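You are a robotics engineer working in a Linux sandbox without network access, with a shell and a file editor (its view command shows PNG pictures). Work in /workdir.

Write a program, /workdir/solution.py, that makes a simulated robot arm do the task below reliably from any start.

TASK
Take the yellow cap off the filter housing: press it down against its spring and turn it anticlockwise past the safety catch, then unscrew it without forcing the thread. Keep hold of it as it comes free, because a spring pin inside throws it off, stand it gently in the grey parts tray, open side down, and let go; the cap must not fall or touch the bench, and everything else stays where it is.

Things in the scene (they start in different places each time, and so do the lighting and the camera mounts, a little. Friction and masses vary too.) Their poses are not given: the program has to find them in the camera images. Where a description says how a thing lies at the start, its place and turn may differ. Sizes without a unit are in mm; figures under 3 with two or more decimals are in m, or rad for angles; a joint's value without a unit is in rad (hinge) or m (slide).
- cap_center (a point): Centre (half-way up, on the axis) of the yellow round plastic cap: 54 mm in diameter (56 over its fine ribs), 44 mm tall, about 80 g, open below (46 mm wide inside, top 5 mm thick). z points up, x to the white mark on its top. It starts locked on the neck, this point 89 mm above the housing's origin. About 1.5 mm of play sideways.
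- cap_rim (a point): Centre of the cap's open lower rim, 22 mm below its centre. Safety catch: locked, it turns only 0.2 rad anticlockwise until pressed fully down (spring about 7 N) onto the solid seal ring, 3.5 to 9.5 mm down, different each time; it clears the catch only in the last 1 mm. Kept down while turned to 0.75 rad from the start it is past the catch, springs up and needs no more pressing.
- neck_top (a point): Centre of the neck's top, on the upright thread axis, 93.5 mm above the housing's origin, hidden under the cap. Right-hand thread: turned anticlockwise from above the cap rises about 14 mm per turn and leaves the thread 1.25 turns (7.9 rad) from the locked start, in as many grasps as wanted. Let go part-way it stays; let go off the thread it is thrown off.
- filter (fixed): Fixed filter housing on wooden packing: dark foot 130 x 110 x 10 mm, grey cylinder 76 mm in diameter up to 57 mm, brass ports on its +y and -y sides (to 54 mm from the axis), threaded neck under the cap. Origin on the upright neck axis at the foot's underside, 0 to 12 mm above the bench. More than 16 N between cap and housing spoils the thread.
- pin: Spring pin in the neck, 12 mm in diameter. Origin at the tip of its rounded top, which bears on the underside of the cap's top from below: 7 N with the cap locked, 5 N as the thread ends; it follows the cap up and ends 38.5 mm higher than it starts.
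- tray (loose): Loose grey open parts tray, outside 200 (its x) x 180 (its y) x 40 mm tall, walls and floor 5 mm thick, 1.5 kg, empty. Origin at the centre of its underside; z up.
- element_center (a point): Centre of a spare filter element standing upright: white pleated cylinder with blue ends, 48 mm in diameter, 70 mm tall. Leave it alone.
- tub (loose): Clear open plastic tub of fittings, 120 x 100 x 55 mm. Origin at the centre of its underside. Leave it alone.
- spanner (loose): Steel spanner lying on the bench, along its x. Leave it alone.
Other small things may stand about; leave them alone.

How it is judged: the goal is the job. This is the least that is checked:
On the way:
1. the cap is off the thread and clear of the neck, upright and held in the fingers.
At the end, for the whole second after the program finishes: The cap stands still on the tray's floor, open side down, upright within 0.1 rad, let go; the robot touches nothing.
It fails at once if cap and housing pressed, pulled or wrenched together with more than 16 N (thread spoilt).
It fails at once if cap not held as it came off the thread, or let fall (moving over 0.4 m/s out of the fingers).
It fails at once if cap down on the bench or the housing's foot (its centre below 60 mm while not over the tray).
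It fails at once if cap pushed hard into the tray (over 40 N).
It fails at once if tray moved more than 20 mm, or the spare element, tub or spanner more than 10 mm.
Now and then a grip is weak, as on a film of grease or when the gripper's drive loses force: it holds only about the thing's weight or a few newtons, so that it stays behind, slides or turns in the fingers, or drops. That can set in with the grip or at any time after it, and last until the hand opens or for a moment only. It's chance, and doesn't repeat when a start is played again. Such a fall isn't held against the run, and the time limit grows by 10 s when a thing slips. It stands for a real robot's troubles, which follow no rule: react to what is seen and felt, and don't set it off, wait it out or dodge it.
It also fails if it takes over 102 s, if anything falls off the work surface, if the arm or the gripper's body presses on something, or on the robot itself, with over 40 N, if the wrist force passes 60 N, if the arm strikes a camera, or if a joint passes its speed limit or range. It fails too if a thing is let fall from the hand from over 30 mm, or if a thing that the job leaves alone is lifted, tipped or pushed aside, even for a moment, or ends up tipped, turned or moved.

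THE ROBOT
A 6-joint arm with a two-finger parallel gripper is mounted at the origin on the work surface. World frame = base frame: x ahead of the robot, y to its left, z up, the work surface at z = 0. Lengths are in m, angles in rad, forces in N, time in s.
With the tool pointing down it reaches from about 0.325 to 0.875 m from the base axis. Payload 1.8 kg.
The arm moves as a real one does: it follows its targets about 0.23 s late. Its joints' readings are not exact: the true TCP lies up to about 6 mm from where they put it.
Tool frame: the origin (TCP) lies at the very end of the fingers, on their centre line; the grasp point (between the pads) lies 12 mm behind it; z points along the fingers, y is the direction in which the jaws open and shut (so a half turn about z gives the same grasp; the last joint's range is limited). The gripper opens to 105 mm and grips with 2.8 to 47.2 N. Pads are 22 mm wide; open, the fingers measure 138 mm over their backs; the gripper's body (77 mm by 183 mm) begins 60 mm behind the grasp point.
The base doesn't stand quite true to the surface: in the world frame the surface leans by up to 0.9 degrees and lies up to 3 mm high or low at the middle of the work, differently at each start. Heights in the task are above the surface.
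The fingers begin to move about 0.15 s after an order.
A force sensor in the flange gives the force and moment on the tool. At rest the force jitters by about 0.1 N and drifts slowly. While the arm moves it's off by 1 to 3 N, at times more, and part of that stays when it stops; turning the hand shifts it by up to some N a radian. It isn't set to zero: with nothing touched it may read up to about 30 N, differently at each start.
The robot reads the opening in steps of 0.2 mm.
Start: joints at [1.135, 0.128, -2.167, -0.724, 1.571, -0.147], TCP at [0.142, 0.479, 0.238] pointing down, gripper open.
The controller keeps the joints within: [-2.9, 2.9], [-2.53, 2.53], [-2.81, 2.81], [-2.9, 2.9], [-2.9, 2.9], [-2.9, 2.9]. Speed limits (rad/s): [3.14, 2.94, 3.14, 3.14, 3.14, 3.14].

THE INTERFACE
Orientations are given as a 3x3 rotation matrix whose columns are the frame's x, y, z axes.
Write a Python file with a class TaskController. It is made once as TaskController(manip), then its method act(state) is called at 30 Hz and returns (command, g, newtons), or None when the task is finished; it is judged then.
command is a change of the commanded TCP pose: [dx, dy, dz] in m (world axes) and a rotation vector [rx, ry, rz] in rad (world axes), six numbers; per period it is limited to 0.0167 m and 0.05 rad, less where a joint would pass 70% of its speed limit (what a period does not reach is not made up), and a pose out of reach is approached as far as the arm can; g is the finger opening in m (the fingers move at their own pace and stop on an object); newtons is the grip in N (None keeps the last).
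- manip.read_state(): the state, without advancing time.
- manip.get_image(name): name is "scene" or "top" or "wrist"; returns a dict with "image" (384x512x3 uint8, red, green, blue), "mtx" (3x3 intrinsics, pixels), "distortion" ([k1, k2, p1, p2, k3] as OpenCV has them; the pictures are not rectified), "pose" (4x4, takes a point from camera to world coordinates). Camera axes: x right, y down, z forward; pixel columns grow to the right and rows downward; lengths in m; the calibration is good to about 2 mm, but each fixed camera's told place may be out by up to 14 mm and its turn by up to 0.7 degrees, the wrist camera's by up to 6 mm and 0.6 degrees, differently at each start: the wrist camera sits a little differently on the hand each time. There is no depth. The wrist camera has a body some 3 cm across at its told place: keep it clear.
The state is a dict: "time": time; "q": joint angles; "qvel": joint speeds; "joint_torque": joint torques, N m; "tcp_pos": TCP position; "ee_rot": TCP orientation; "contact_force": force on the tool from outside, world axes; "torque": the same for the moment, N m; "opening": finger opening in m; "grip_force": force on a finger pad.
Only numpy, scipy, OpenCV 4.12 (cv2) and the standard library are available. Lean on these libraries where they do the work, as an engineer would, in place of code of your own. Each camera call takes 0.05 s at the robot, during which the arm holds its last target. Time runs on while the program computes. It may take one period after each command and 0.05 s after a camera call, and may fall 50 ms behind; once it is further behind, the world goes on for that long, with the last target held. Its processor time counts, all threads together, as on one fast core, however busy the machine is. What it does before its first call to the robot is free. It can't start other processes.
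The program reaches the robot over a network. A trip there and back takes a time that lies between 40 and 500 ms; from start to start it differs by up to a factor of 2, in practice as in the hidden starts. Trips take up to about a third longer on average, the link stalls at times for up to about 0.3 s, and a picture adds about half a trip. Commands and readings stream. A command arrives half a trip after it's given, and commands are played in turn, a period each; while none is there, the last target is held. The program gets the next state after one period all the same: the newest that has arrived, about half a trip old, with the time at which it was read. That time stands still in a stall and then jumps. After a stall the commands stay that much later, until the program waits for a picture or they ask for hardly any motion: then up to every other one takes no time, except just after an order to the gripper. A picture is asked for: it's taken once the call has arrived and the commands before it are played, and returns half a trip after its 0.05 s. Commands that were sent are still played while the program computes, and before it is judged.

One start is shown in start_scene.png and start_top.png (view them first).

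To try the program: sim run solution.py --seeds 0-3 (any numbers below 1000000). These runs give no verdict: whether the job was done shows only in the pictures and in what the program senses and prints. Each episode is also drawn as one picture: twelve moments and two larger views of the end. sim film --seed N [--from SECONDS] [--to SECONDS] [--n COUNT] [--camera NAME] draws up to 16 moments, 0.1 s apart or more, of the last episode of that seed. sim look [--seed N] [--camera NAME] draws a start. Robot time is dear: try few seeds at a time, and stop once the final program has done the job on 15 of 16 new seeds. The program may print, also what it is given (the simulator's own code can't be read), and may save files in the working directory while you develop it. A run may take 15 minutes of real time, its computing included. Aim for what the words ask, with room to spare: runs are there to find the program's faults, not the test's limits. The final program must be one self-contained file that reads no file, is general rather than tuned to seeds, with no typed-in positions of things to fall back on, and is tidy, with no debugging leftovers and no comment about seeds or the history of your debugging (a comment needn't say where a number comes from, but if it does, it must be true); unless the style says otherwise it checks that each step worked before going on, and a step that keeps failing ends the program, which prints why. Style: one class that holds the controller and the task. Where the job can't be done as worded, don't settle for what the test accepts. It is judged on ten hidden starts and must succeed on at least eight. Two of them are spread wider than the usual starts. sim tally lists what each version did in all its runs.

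```bash
cd /workdir; ls -la; sim --help; nproc; python3 -c "import cv2,scipy,numpy;print(cv2.__version__,scipy.__version__,numpy.__version__)"
```

View /workdir/start_scene.png

View /workdir/start_top.png

```text
total 536
drwxr-xr-x  3 agent agent   4096 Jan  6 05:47 .
drwxr-xr-x 23 root  root    4096 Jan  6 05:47 ..
drwxr-xr-x  2 agent agent   4096 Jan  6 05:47 pics
-rw-r--r--  1 agent agent 299189 Jan  1  1970 start_scene.png
-rw-r--r--  1 agent agent 230183 Jan  1  1970 start_top.png
usage: sim [-h] {run,look,film,tally} ...

positional arguments:
  {run,look,film,tally}

options:
  -h, --help            show this help message and exit
4
4.12.0 1.16.1 2.3.5
```

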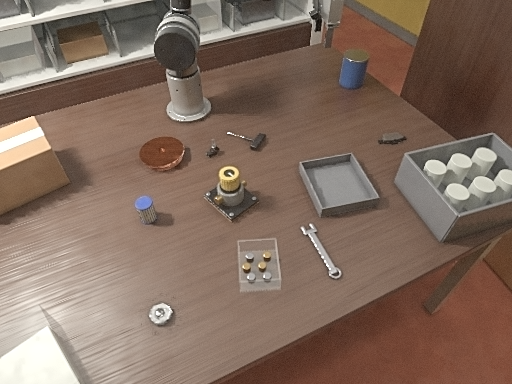

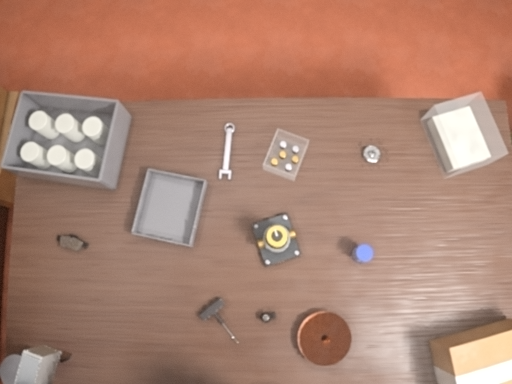

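```bash
cd /workdir; for c in run look film tally; do sim $c --help; done; ls pics; sim look --seed 1; sim look --seed 1 --camera wrist; ls pics
```

```text
usage: sim run [-h] [--seeds SEEDS] [--film] program

positional arguments:
  program

options:
  -h, --help     show this help message and exit
  --seeds SEEDS
  --film
usage: sim look [-h] [--seed SEED] [--camera CAMERA]

options:
  -h, --help       show this help message and exit
  --seed SEED
  --camera CAMERA
usage: sim film [-h] [--seed SEED] [--from START] [--to STOP] [--n N]
                [--camera CAMERA]

options:
  -h, --help       show this help message and exit
  --seed SEED
  --from START
  --to STOP
  --n N
  --camera CAMERA
usage: sim tally [-h] [program]

positional arguments:
  program

options:
  -h, --help  show this help message and exit
picture: /workdir/pics/look_1.png
picture: /workdir/pics/look_2.png
look_1.png
look_2.png
```

View /workdir/pics/look_1.png

View /workdir/pics/look_2.png

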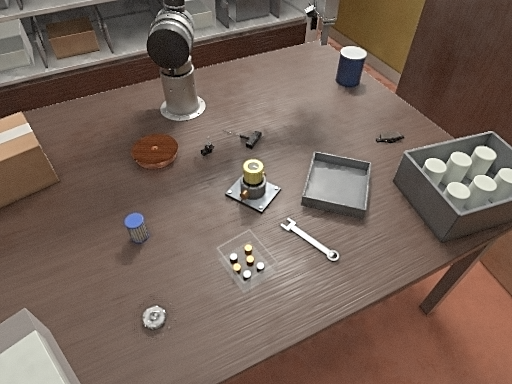

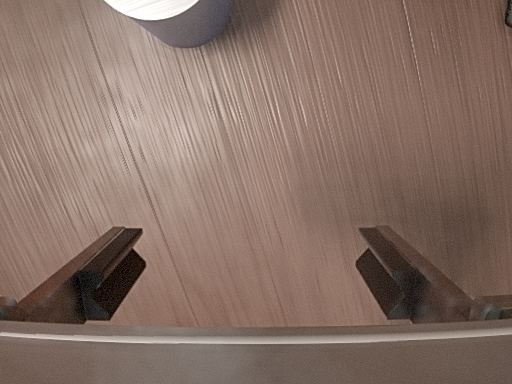

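```bash
cd /workdir; mkdir -p data; cat > probe0.py <<'E'
import numpy as np, pickle, time, os
class TaskController:
    def __init__(s,m):
        s.m=m; s.n=0
    def act(s,st):
        d={n:s.m.get_image(n) for n in ('top','scene','wrist')}
        d['state']=st
        k=len([f for f in os.listdir('data') if f.startswith('s0')])
        pickle.dump(d,open('data/s0_%d_%d.pkl'%(k,os.getpid()),'wb'))
        np.set_printoptions(precision=4,suppress=True)
        if k==0:
          print(st)
          for n in ('top','scene','wrist'): print(n,d[n]['mtx'],d[n]['distortion'],d[n]['pose'])
        print(st['time'],s.m.read_state()['time'])
        return None
E
sim run probe0.py --seeds 0-1; ls data pics; for i in 2 3 4 5 6 7 8 9 10 11 12 13; do sim look --seed $i --camera top; done
```

```text
seed 0: ran (2.02 s)
  peaks (forces smoothed over 0.04 s; joint_speed as a share of its limit): {'wrist_N': 0.01, 'joint_speed': 0.0}
  printed:
    0.0 0.6583
seed 1: ran (1.92 s)
  peaks (forces smoothed over 0.04 s; joint_speed as a share of its limit): {'wrist_N': 0.01, 'joint_speed': 0.0}
  printed:
    {'time': 0.0, 'q': array([ 1.1353,  0.1288, -2.1679, -0.7237,  1.5708, -0.1467]), 'qvel': array([-0.0004,  0.0001, -0.0015, -0.0012,  0.0009,  0.001 ]), 'joint_torque': array([ -0.185 , -16.6354,  12.8157,  -3.3317,   0.0288,   0.0367]), 'tcp_pos': array([0.1421, 0.4788, 0.2376]), 'ee_rot': array([[ 0.2848,  0.9586, -0.0009],
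           [ 0.9586, -0.2848, -0.002 ],
           [-0.0021, -0.0003, -1.    ]]), 'contact_force': array([ 1.2377, -8.4034, -3.7454]), 'torque': array([-0.0846,  0.0344, -0.0895]), 'grip_force': 0.0, 'opening': 0.10528000000000001}
    top [[414.5559   0.     257.5515]
     [  0.     414.5559 202.6175]
     [  0.       0.       1.    ]] [-0.1374  0.      0.      0.      0.    ] [[-0.02   -0.9868  0.1608  0.3916]
     [-0.9998  0.021   0.0039  0.0083]
     [-0.0073 -0.1606 -0.987   1.2409]
     [ 0.      0.      0.      1.    ]]
    scene [[362.9127   0.     253.2239]
     [  0.     362.9127 191.3018]
     [  0.       0.       1.    ]] [-0.0442  0.      0.      0.      0.    ] [[ 0.4429  0.66   -0.6069  1.1719]
     [ 0.8966 -0.3239  0.302  -0.2835]
     [ 0.0027 -0.6779 -0.7352  0.7972]
     [ 0.      0.      0.      1.    ]]
    wrist [[334.6728   0.     258.5295]
     [  0.     334.6728 188.1675]
     [  0.       0.       1.    ]] [-0.0821  0.      0.      0.      0.    ] [[ 0.9585 -0.2763 -0.0696  0.1618]
     [-0.285  -0.9301 -0.2316  0.542 ]
     [-0.0008  0.2419 -0.9703  0.3926]
     [ 0.      0.      0.      1.    ]]
    0.0 0.5667
2 run
data:
s0_0_1010.pkl
s0_1_1009.pkl

pics:
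look_1.png
look_2.png
picture: /workdir/pics/look_3.png
picture: /workdir/pics/look_4.png
picture: /workdir/pics/look_5.png
picture: /workdir/pics/look_6.png
picture: /workdir/pics/look_7.png
picture: /workdir/pics/look_8.png
picture: /workdir/pics/look_9.png
picture: /workdir/pics/look_10.png
picture: /workdir/pics/look_11.png
picture: /workdir/pics/look_12.png
picture: /workdir/pics/look_13.png
picture: /workdir/pics/look_14.png
```

```bash
cd /workdir; python3 -c "
import cv2,numpy as np
ims=[cv2.imread('pics/look_%d.png'%i) for i in range(3,15)]
print(ims[0].shape)
cv2.imwrite('m.png',np.vstack([np.hstack(ims[i*3:i*3+3]) for i in range(4)]))"
```

View /workdir/m.png

```text
(384, 512, 3)
```

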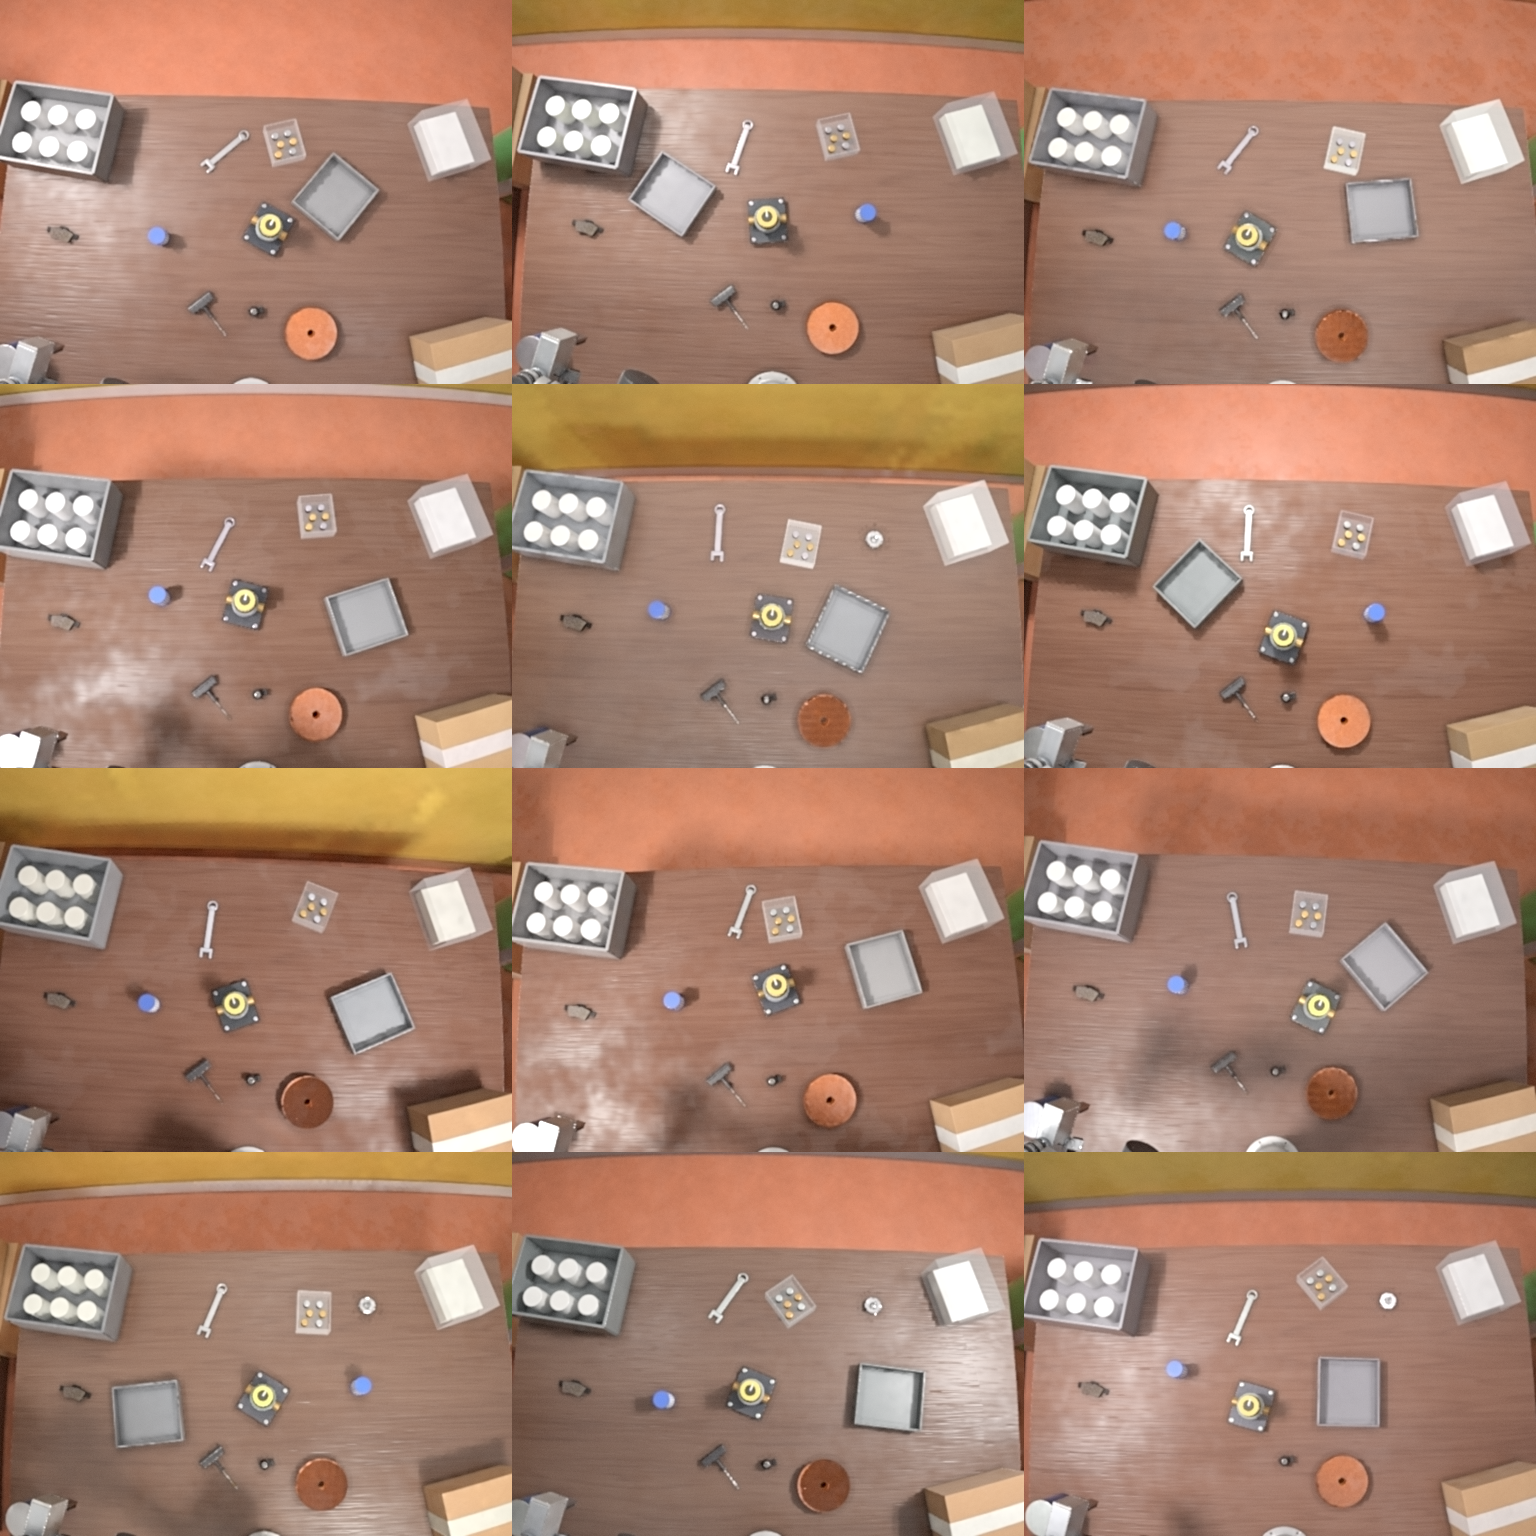

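```bash
cd /workdir; cat > probe1.py <<'E'
import numpy as np, pickle, os, cv2
from scipy.spatial.transform import Rotation as Rot
def down(h): return np.array([[np.cos(h),np.sin(h),0],[np.sin(h),-np.cos(h),0],[0,0,-1.]])
def ray(im,px,z):
    n=cv2.undistortPoints(np.array(px,float).reshape(-1,1,2),im['mtx'],np.array(im['distortion'])).reshape(-1,2)
    d=np.c_[n,np.ones(len(n))]@im['pose'][:3,:3].T; o=im['pose'][:3,3]
    return o+d*((z-o[2])/d[:,2:3])
class TaskController:
    def __init__(s,m):
        s.m=m; s.g=s.run(); s.log=[]; s.ims=[]; s.op=.105; s.N=20; s.tag=''
    def act(s,st):
        s.st=st
        try: c=next(s.g)
        except StopIteration:
            pickle.dump((s.log,s.ims),open('data/p1.pkl','wb')); return None
        s.log.append(dict(st,p=s.p.copy(),h=s.h,tag=s.tag)); return c
    def step(s,p,h):
        R=down(h); c=np.r_[p-s.p,Rot.from_matrix(R@s.R.T).as_rotvec()]
        s.p=np.array(p);s.h=h;s.R=R
        yield c,s.op,s.N
    def move(s,p,h,T):
        p0,h0=s.p.copy(),s.h; n=int(T*30)
        for i in range(1,n+1):
            u=(1-np.cos(np.pi*i/n))/2
            yield from s.step(p0+(np.array(p)-p0)*u,h0+(h-h0)*u)
    def wait(s,T): yield from s.move(s.p,s.h,T)
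    def pic(s,n='wrist'):
        im=s.m.get_image(n); im['p']=s.p.copy(); im['h']=s.h; im['name']=n; im['st']=s.m.read_state(); s.ims.append(im); return im
    def run(s):
        s.p=s.st['tcp_pos'].copy(); s.R=s.st['ee_rot']; s.h=np.arctan2(s.R[1,0],s.R[0,0])
        im=s.pic('top'); s.pic('scene')
        hsv=cv2.cvtColor(im['image'],cv2.COLOR_RGB2HSV)
        m=cv2.inRange(hsv,(21,80,130),(38,255,255)); n,l,stt,c=cv2.connectedComponentsWithStats(m)
        i=max((i for i in range(1,n) if stt[i,4]<600 and c[i,1]>110),key=lambda i:stt[i,4])
        cap=ray(im,c[i],.117)[0]; print(cap)
        a=np.arctan2(cap[1],cap[0])
        yield from s.move(cap+[0,0,.1],a+.3,2.5)
        yield from s.move(cap+[0,0,.04],a+.3,.8)
        yield from s.wait(.6); im=s.pic()
        hsv=cv2.cvtColor(im['image'],cv2.COLOR_RGB2HSV)
        for h in (-1.2,-2.7):
            yield from s.move(s.p,a+h,1.7); yield from s.wait(.6); s.pic()
        yield from s.wait(1)
        s.tag='sweep'
        yield from s.move(s.p,a+2.7,8); yield from s.wait(1.5); s.pic()
        yield from s.move(s.p,a-2.7,6); yield from s.wait(1.5); s.pic()
        s.tag='z'
        yield from s.move(s.p-[0,0,.01],s.h,3); yield from s.wait(1.5)
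        yield from s.move(s.p+[0,0,.01],s.h,1); yield from s.wait(1.5)
        s.op=.054;yield from s.wait(1.5); s.pic()
        s.op=.0;yield from s.wait(1.5); s.pic()
E
sim run probe1.py --seeds 2; cat > plot.py <<'E'
import numpy as np,cv2
def plot(t,rows,fn,W=1500,H=170,marks=()):
    out=[]
    cols=[(0,0,220),(0,150,0),(220,0,0),(0,0,0),(200,0,200)]
    for name,Y in rows:
        Y=np.array(Y,float).reshape(len(t),-1); im=np.full((H,W,3),255,np.uint8)
        lo,hi=np.nanmin(Y),np.nanmax(Y); hi+=1e-9
        X=70+(np.array(t)-t[0])/(t[-1]-t[0])*(W-80)
        for v in np.linspace(lo,hi,5):
            y=int(H-10-(v-lo)/(hi-lo)*(H-25)); cv2.line(im,(70,y),(W,y),(225,)*3); cv2.putText(im,'%.3g'%v,(2,y+4),0,.4,(0,0,0))
        for s in range(int(t[0])+1,int(t[-1])+1,1 if t[-1]-t[0]<40 else 2):
            x=int(70+(s-t[0])/(t[-1]-t[0])*(W-80)); cv2.line(im,(x,0),(x,H),(235,)*3); cv2.putText(im,str(s),(x,H-1),0,.33,(0,0,0))
        for k in range(Y.shape[1]):
            cv2.polylines(im,[np.c_[X,H-10-(Y[:,k]-lo)/(hi-lo)*(H-25)].astype(np.int32)],False,cols[k%5])
        cv2.putText(im,name,(80,12),0,.45,(0,0,0)); out.append(im)
    cv2.imwrite(fn,np.vstack(out))
E
python3 -c "
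import pickle,numpy as np,cv2
from plot import plot
L,I=pickle.load(open('data/p1.pkl','rb'))
g=lambda k:np.array([l[k] for l in L])
F=g('contact_force');R=g('ee_rot');M=g('torque')
plot(g('time'),[('q6',g('q')[:,5]),('F',F),('Ftool',np.einsum('nij,ni->nj',R,F)),('M',M),('Mtool',np.einsum('nij,ni->nj',R,M)),('err',np.clip(g('tcp_pos')-g('p'),-.002,.002)*1e3),('op',g('opening'))],'pl.png')
ims=[i['image'][...,::-1] for i in I]; ims+=[ims[0]*0]*(9-len(ims))
cv2.imwrite('m.png',np.vstack([np.hstack(ims[i*3:i*3+3]) for i in range(3)]))
np.set_printoptions(precision=5,suppress=True)
for i in I[2:]:
  s=i['st'];T=np.eye(4);T[:3,:3]=s['ee_rot'];T[:3,3]=s['tcp_pos'];print(s['time'],s['tcp_pos']-i['p'],(np.linalg.inv(T)@i['pose'])[:3].ravel())
"
```

View /workdir/m.png

View /workdir/pl.png

```text
seed 2: ran (39.61 s)
  peaks (forces smoothed over 0.04 s; joint_speed as a share of its limit): {'wrist_N': 0.82, 'joint_speed': 0.45}
  printed:
    [ 0.52347334 -0.04246762  0.117     ]
seed 2 drawn, picture: /workdir/pics/film_3_2.png
1 run
4.4417 [0.0004  0.00052 0.00126] [-0.00016 -0.9709  -0.23948  0.06596  1.      -0.00008 -0.00031  0.00076
  0.00028 -0.23948  0.9709  -0.15545]
6.9417 [0.00016 0.00003 0.00092] [ 0.0003  -0.97078 -0.23998  0.06591  1.       0.00042 -0.00045  0.00072
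  0.00054 -0.23998  0.97078 -0.15516]
9.4333 [-0.00009 -0.00001  0.00044] [ 0.00028 -0.97086 -0.23964  0.06597  1.       0.00035 -0.00025  0.00076
  0.00033 -0.23964  0.97086 -0.1551 ]
20.1583 [0.00042 0.00056 0.0014 ] [-0.00018 -0.97082 -0.23981  0.06592  1.      -0.00007 -0.00048  0.00075
  0.00045 -0.23981  0.97082 -0.15517]
27.8667 [0.0004  0.00106 0.0014 ] [-0.00017 -0.97082 -0.2398   0.06592  1.      -0.00006 -0.00047  0.00075
  0.00044 -0.2398   0.97082 -0.15517]
36.5667 [0.00021 0.00012 0.00091] [-0.00018 -0.97082 -0.23981  0.06592  1.      -0.00007 -0.00047  0.00075
  0.00044 -0.23981  0.97082 -0.15517]
38.2583 [0.00021 0.00012 0.00091] [-0.00018 -0.97082 -0.2398   0.06592  1.      -0.00007 -0.00047  0.00075
  0.00044 -0.2398   0.97082 -0.15517]
```

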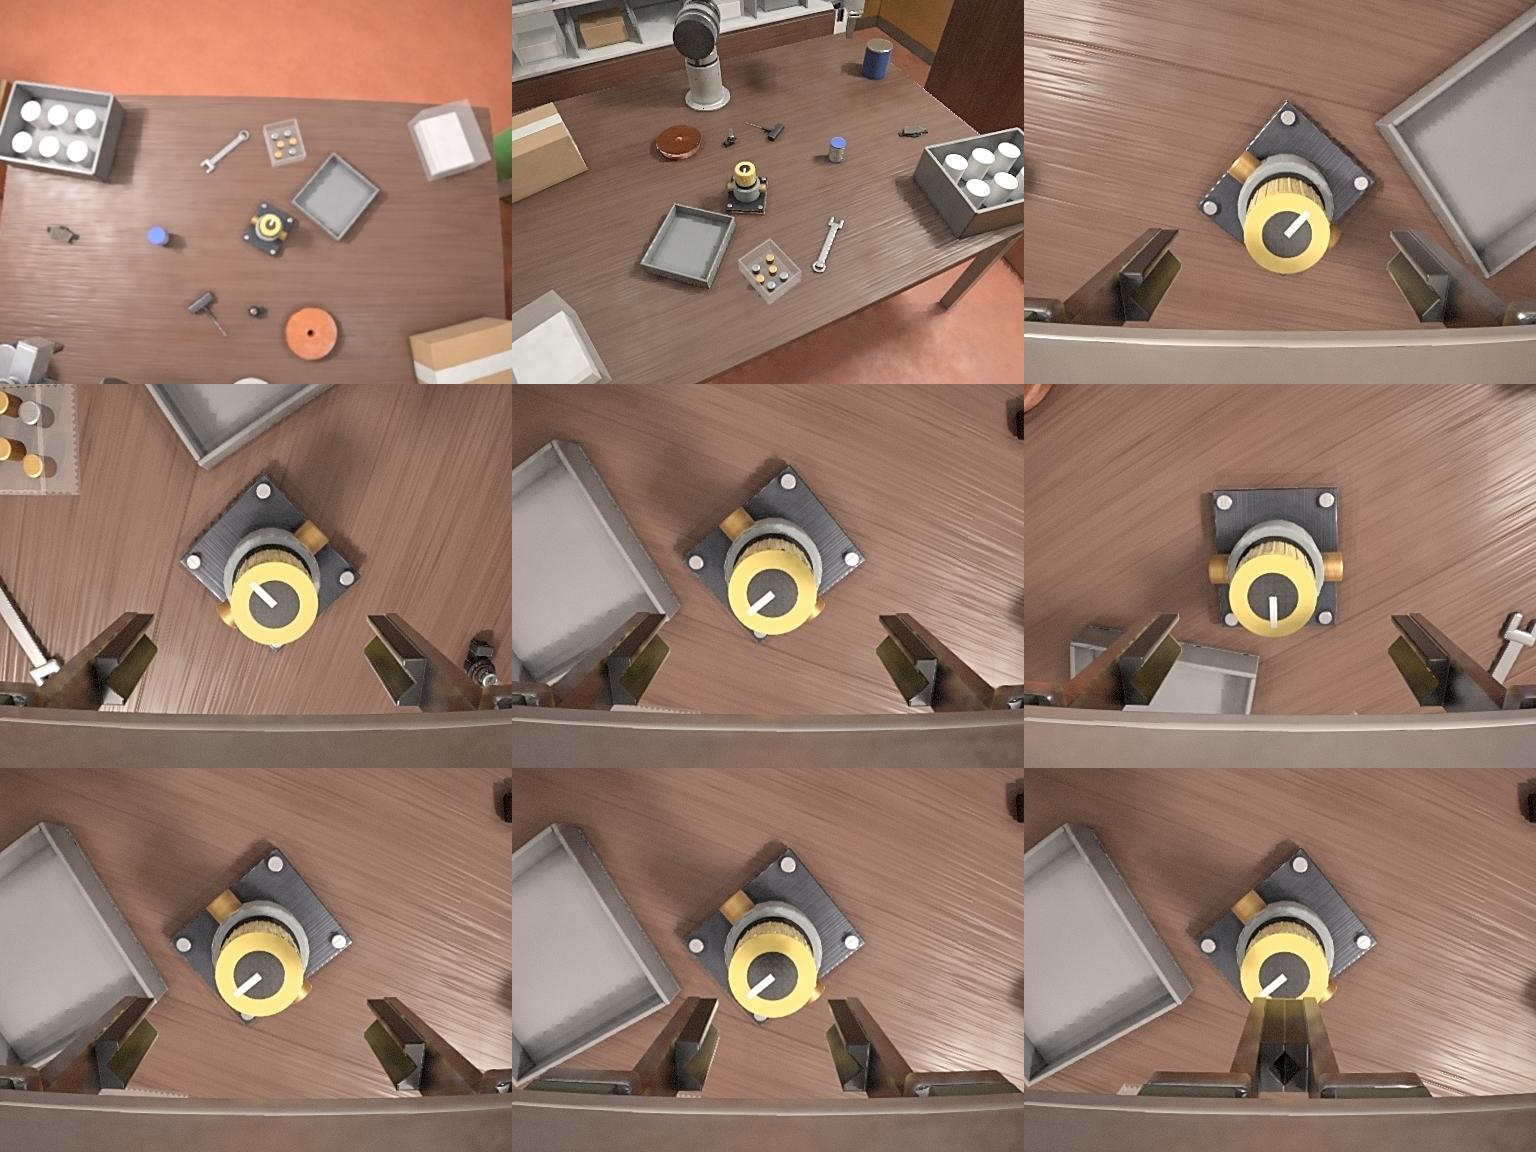

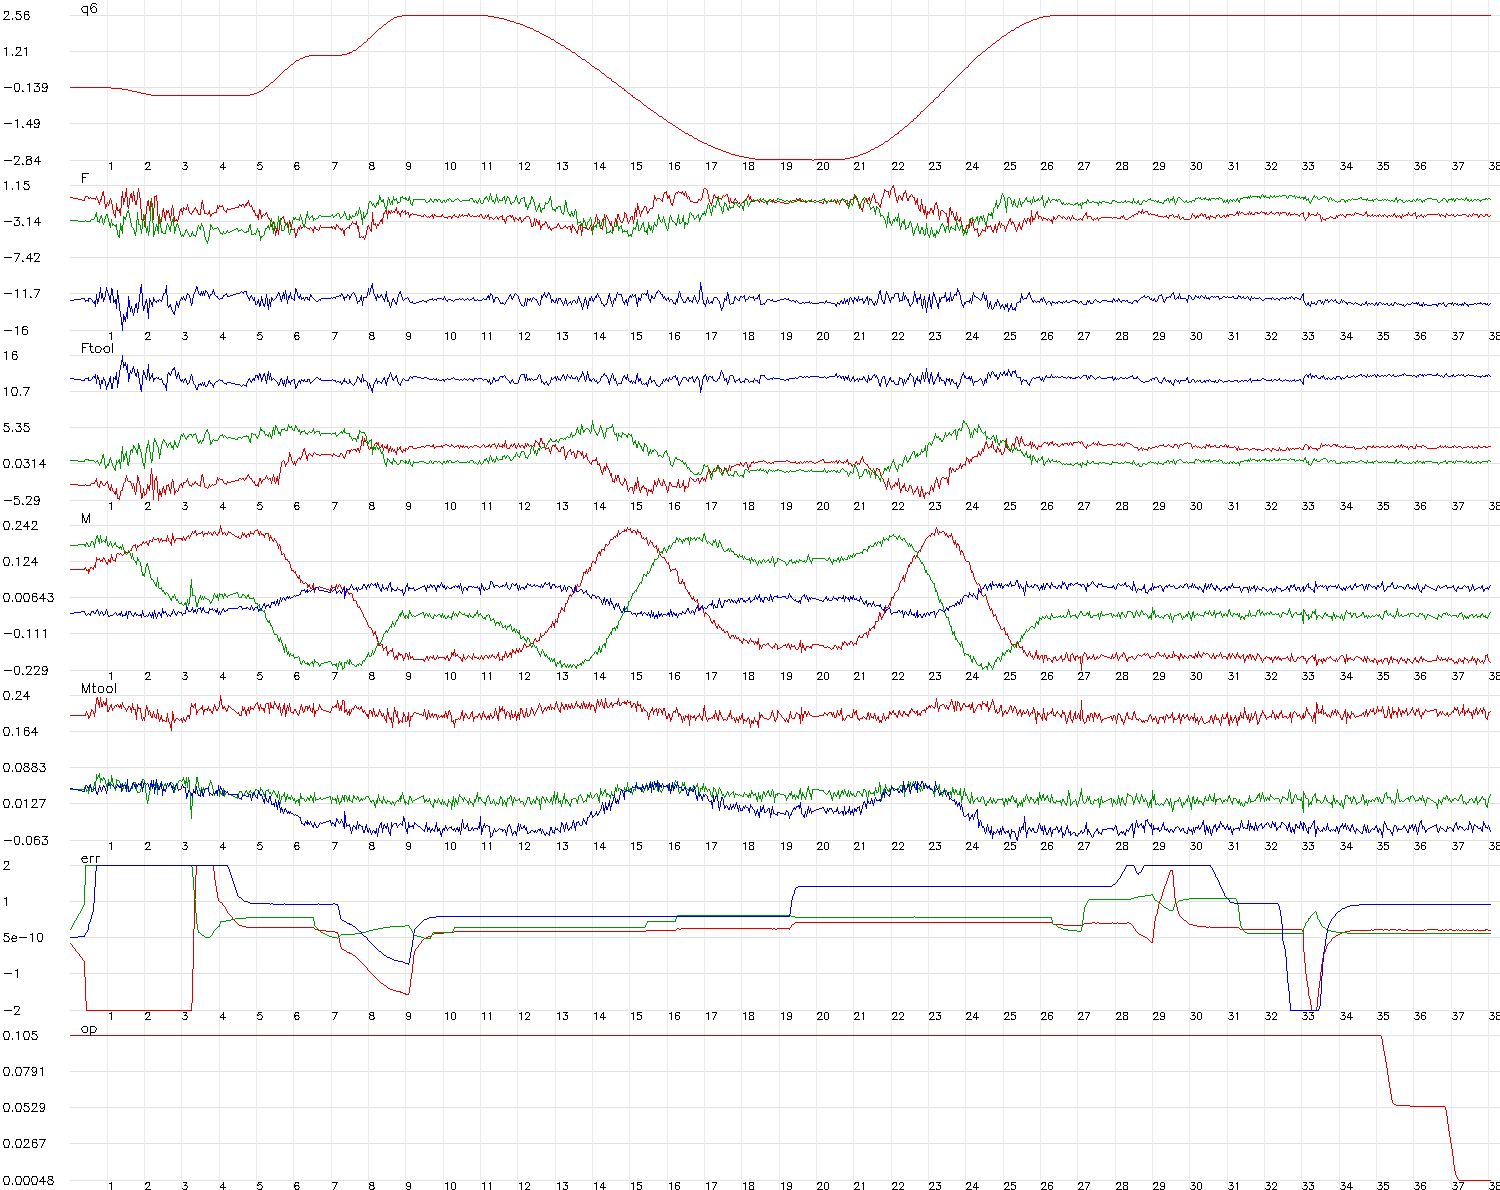

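```bash
cd /workdir; python3 -c "
import pickle,numpy as np,cv2
from plot import plot
L,I=pickle.load(open('data/p1.pkl','rb'))
L=[l for l in L if l['time']>4.4 and l['time']<35]
g=lambda k:np.array([l[k] for l in L])
q=g('q');dq=(q-q[0])*1e3
plot(g('time'),[('q%d'%(i+1),dq[:,i]) for i in range(5)]+[('z',np.c_[g('tcp_pos')[:,2],g('p')[:,2]]*1e3-157),('xy',(g('tcp_pos')-g('p'))[:,:2]*1e3),('tau',(g('joint_torque')-g('joint_torque')[0])[:,:4])],'pl.png',H=150)
t=g('time');print(np.unique(np.round(np.diff(t),3),return_counts=True))
cv2.imwrite('m.png',cv2.resize(I[4]['image'][120:280,180:340,::-1],None,fx=5,fy=5,interpolation=cv2.INTER_NEAREST))
"
```

View /workdir/pl.png

View /workdir/m.png

```text
(array([0.   , 0.017, 0.025, 0.033, 0.042, 0.083, 0.092, 0.108, 0.125,
       0.2  , 0.225, 0.242, 0.25 ]), array([ 12,   1, 211, 449, 209,   1,   1,   1,   1,   1,   2,   1,   1]))
```

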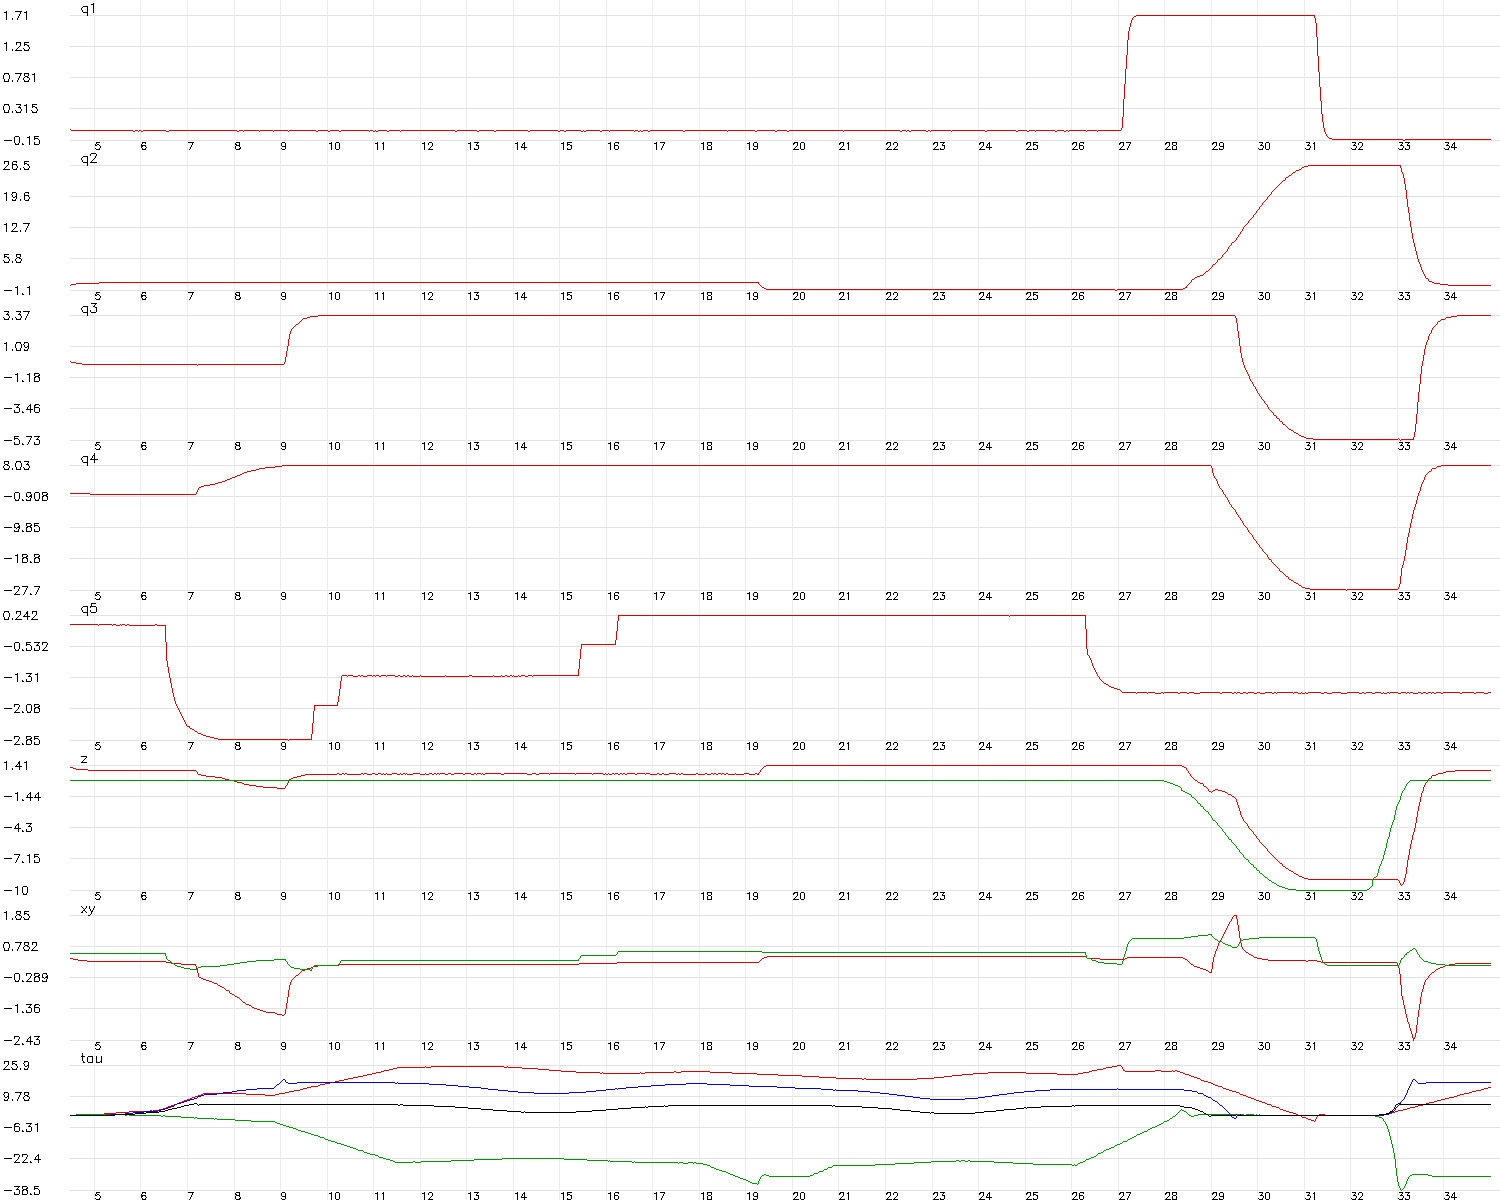

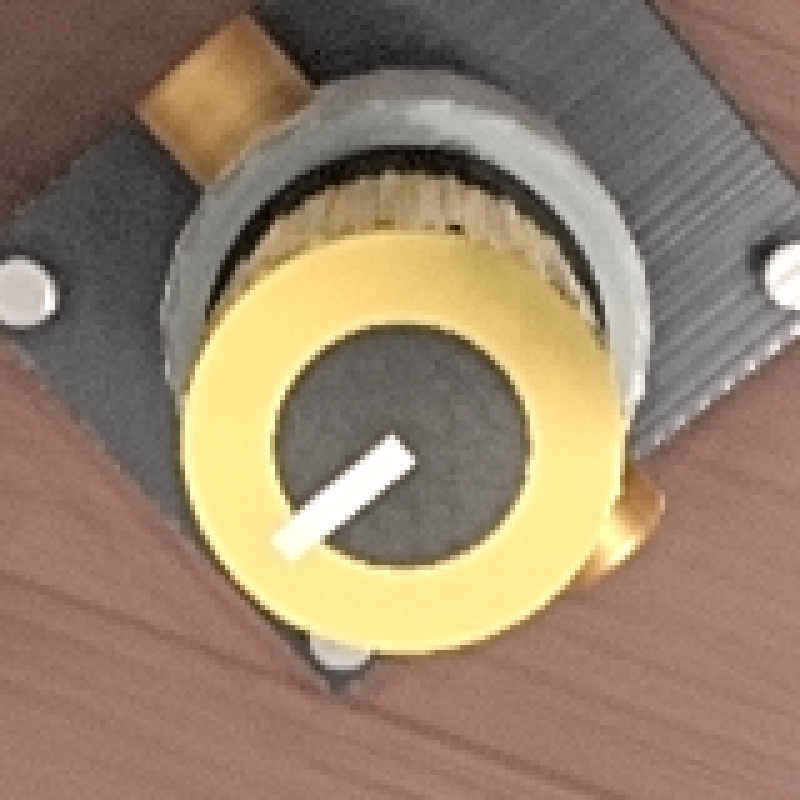

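```bash
cd /workdir; cat > vis.py <<'E'
import numpy as np, cv2
from scipy.optimize import least_squares
DISC_R=0.0157
def project(im,pts):
    T=im['pose']; c=(pts-T[:3,3])@T[:3,:3]
    n=c[...,:2]/np.maximum(c[...,2:],1e-3); r2=np.minimum((n*n).sum(-1,keepdims=True),1.5)
    K=im['mtx']; return (n*(1+im['distortion'][0]*r2)*[K[0,0],K[1,1]]+K[:2,2]).astype(np.float32)
def sample(im,pts):
    return cv2.remap(im['image'],project(im,pts),None,cv2.INTER_LINEAR).astype(np.float32)
def plan(im,c,half,res):
    a=np.arange(-half,half+res/2,res); X,Y=np.meshgrid(a,a,indexing='ij')
    P=np.stack([X,Y,0*X],-1)+c
    return sample(im,P),P
def yellow(v): return np.minimum(v[...,0],v[...,1])-v[...,2]
def spot(im,c,half,res):
    v,P=plan(im,c,half,res)
    a=np.arange(-round(.034/res),round(.034/res)+1)*res; r=np.hypot(*np.meshgrid(a,a))
    ring=(r>DISC_R)&(r<.027); k=ring/ring.sum()-.6*(r<DISC_R-.003)/(r<DISC_R-.003).sum()-.4*((r>.03)&(r<.034))/((r>.03)&(r<.034)).sum()
    s=cv2.filter2D(yellow(v),-1,k.astype(np.float32)); i=np.unravel_index(s.argmax(),s.shape)
    return P[i],s[i]
def fit(im,c,R=DISC_R):
    c=c.copy(); ang=np.arange(120)*2*np.pi/120; u=np.c_[np.cos(ang),np.sin(ang),0*ang]; o=im['pose'][:3,3]
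    for w in (.005,.003):
        r=np.arange(R-w,R+w,.0001)
        v=sample(im,c+u[:,None]*r[None,:,None]); g=cv2.Sobel(cv2.GaussianBlur(v[...,0]+v[...,1],(9,1),0),-1,1,0,ksize=1)
        if R>.02: g=-cv2.Sobel(cv2.GaussianBlur(yellow(v),(9,1),0),-1,1,0,ksize=1)
        e=u[:,:2]*r[g.argmax(1)][:,None]
        f=least_squares(lambda x:np.hypot(*(e-x[:2]).T)-x[2],[0,0,R],loss='cauchy',f_scale=.0002,x_scale=.001)
        c[:2]+=f.x[:2]; c=o+(c-o)*R/f.x[2]
    ang=np.arange(360)*np.pi/180; u=np.c_[np.cos(ang),np.sin(ang),0*ang]
    b=sample(im,c+u[:,None]*np.linspace(.006,.013,15)[None,:,None])[...,2].mean(1)
    w=np.clip(b-(b.max()+np.median(b))/2,0,None)
    return c,np.arctan2(w@u[:,1],w@u[:,0]),np.mean(abs(f.fun)<.0004),b.max()-np.median(b)
E
python3 -c "
import pickle,time
from vis import *
np.set_printoptions(precision=4,suppress=True)
L,I=pickle.load(open('data/p1.pkl','rb'))
t=time.time();c,s=spot(I[0],np.array([.55,0,.117]),.4,.002);print(c,s,time.time()-t)
print(spot(I[1],np.array([.55,0,.117]),.4,.002))
for im in I[2:]:
  t=time.time();c2,s=spot(im,c,.08,.001);print(im['h'].round(2),c2,s,fit(im,c2),fit(im,c2,.027)[0],time.time()-t)
"
```

```text
[ 0.532 -0.044  0.117] 46.581306 0.03448033332824707
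(array([ 0.516, -0.034,  0.117]), np.float32(30.423681))
0.22 [ 0.513 -0.048  0.117] 66.571945 (array([ 0.5127, -0.0477,  0.1177]), np.float64(-0.49516188772906894), np.float64(0.95), np.float32(155.03333)) [ 0.5139 -0.0473  0.1194] 0.02142953872680664
-1.28 [ 0.514 -0.043  0.117] 70.18643 (array([ 0.5132, -0.0426,  0.1177]), np.float64(-0.4815526905144616), np.float64(0.9583333333333334), np.float32(141.23334)) [ 0.5135 -0.0431  0.1187] 0.018854141235351562
-2.78 [ 0.518 -0.043  0.117] 71.631714 (array([ 0.5185, -0.0426,  0.1168]), np.float64(-0.4810856064714289), np.float64(0.95), np.float32(152.53334)) [ 0.518  -0.0427  0.1181] 0.016984224319458008
2.62 [ 0.519 -0.045  0.117] 70.664314 (array([ 0.5197, -0.046 ,  0.1166]), np.float64(-0.49017071092053055), np.float64(0.9583333333333334), np.float32(149.66667)) [ 0.5191 -0.0453  0.1177] 0.014089345932006836
-2.78 [ 0.518 -0.043  0.117] 71.60512 (array([ 0.5185, -0.0426,  0.1167]), np.float64(-0.48261511301118404), np.float64(0.9583333333333334), np.float32(152.79999)) [ 0.5177 -0.0428  0.1189] 0.015363454818725586
-2.78 [ 0.518 -0.043  0.117] 71.954865 (array([ 0.5186, -0.0426,  0.1168]), np.float64(-0.47965349745521463), np.float64(0.9666666666666667), np.float32(155.06665)) [ 0.5178 -0.0427  0.1186] 0.014055728912353516
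-2.78 [ 0.518 -0.043  0.117] 62.13353 (array([ 0.5186, -0.0426,  0.1167]), np.float64(-0.47993090002298744), np.float64(0.8333333333333334), np.float32(154.9)) [ 0.5179 -0.0427  0.1186] 0.01454305648803711
```

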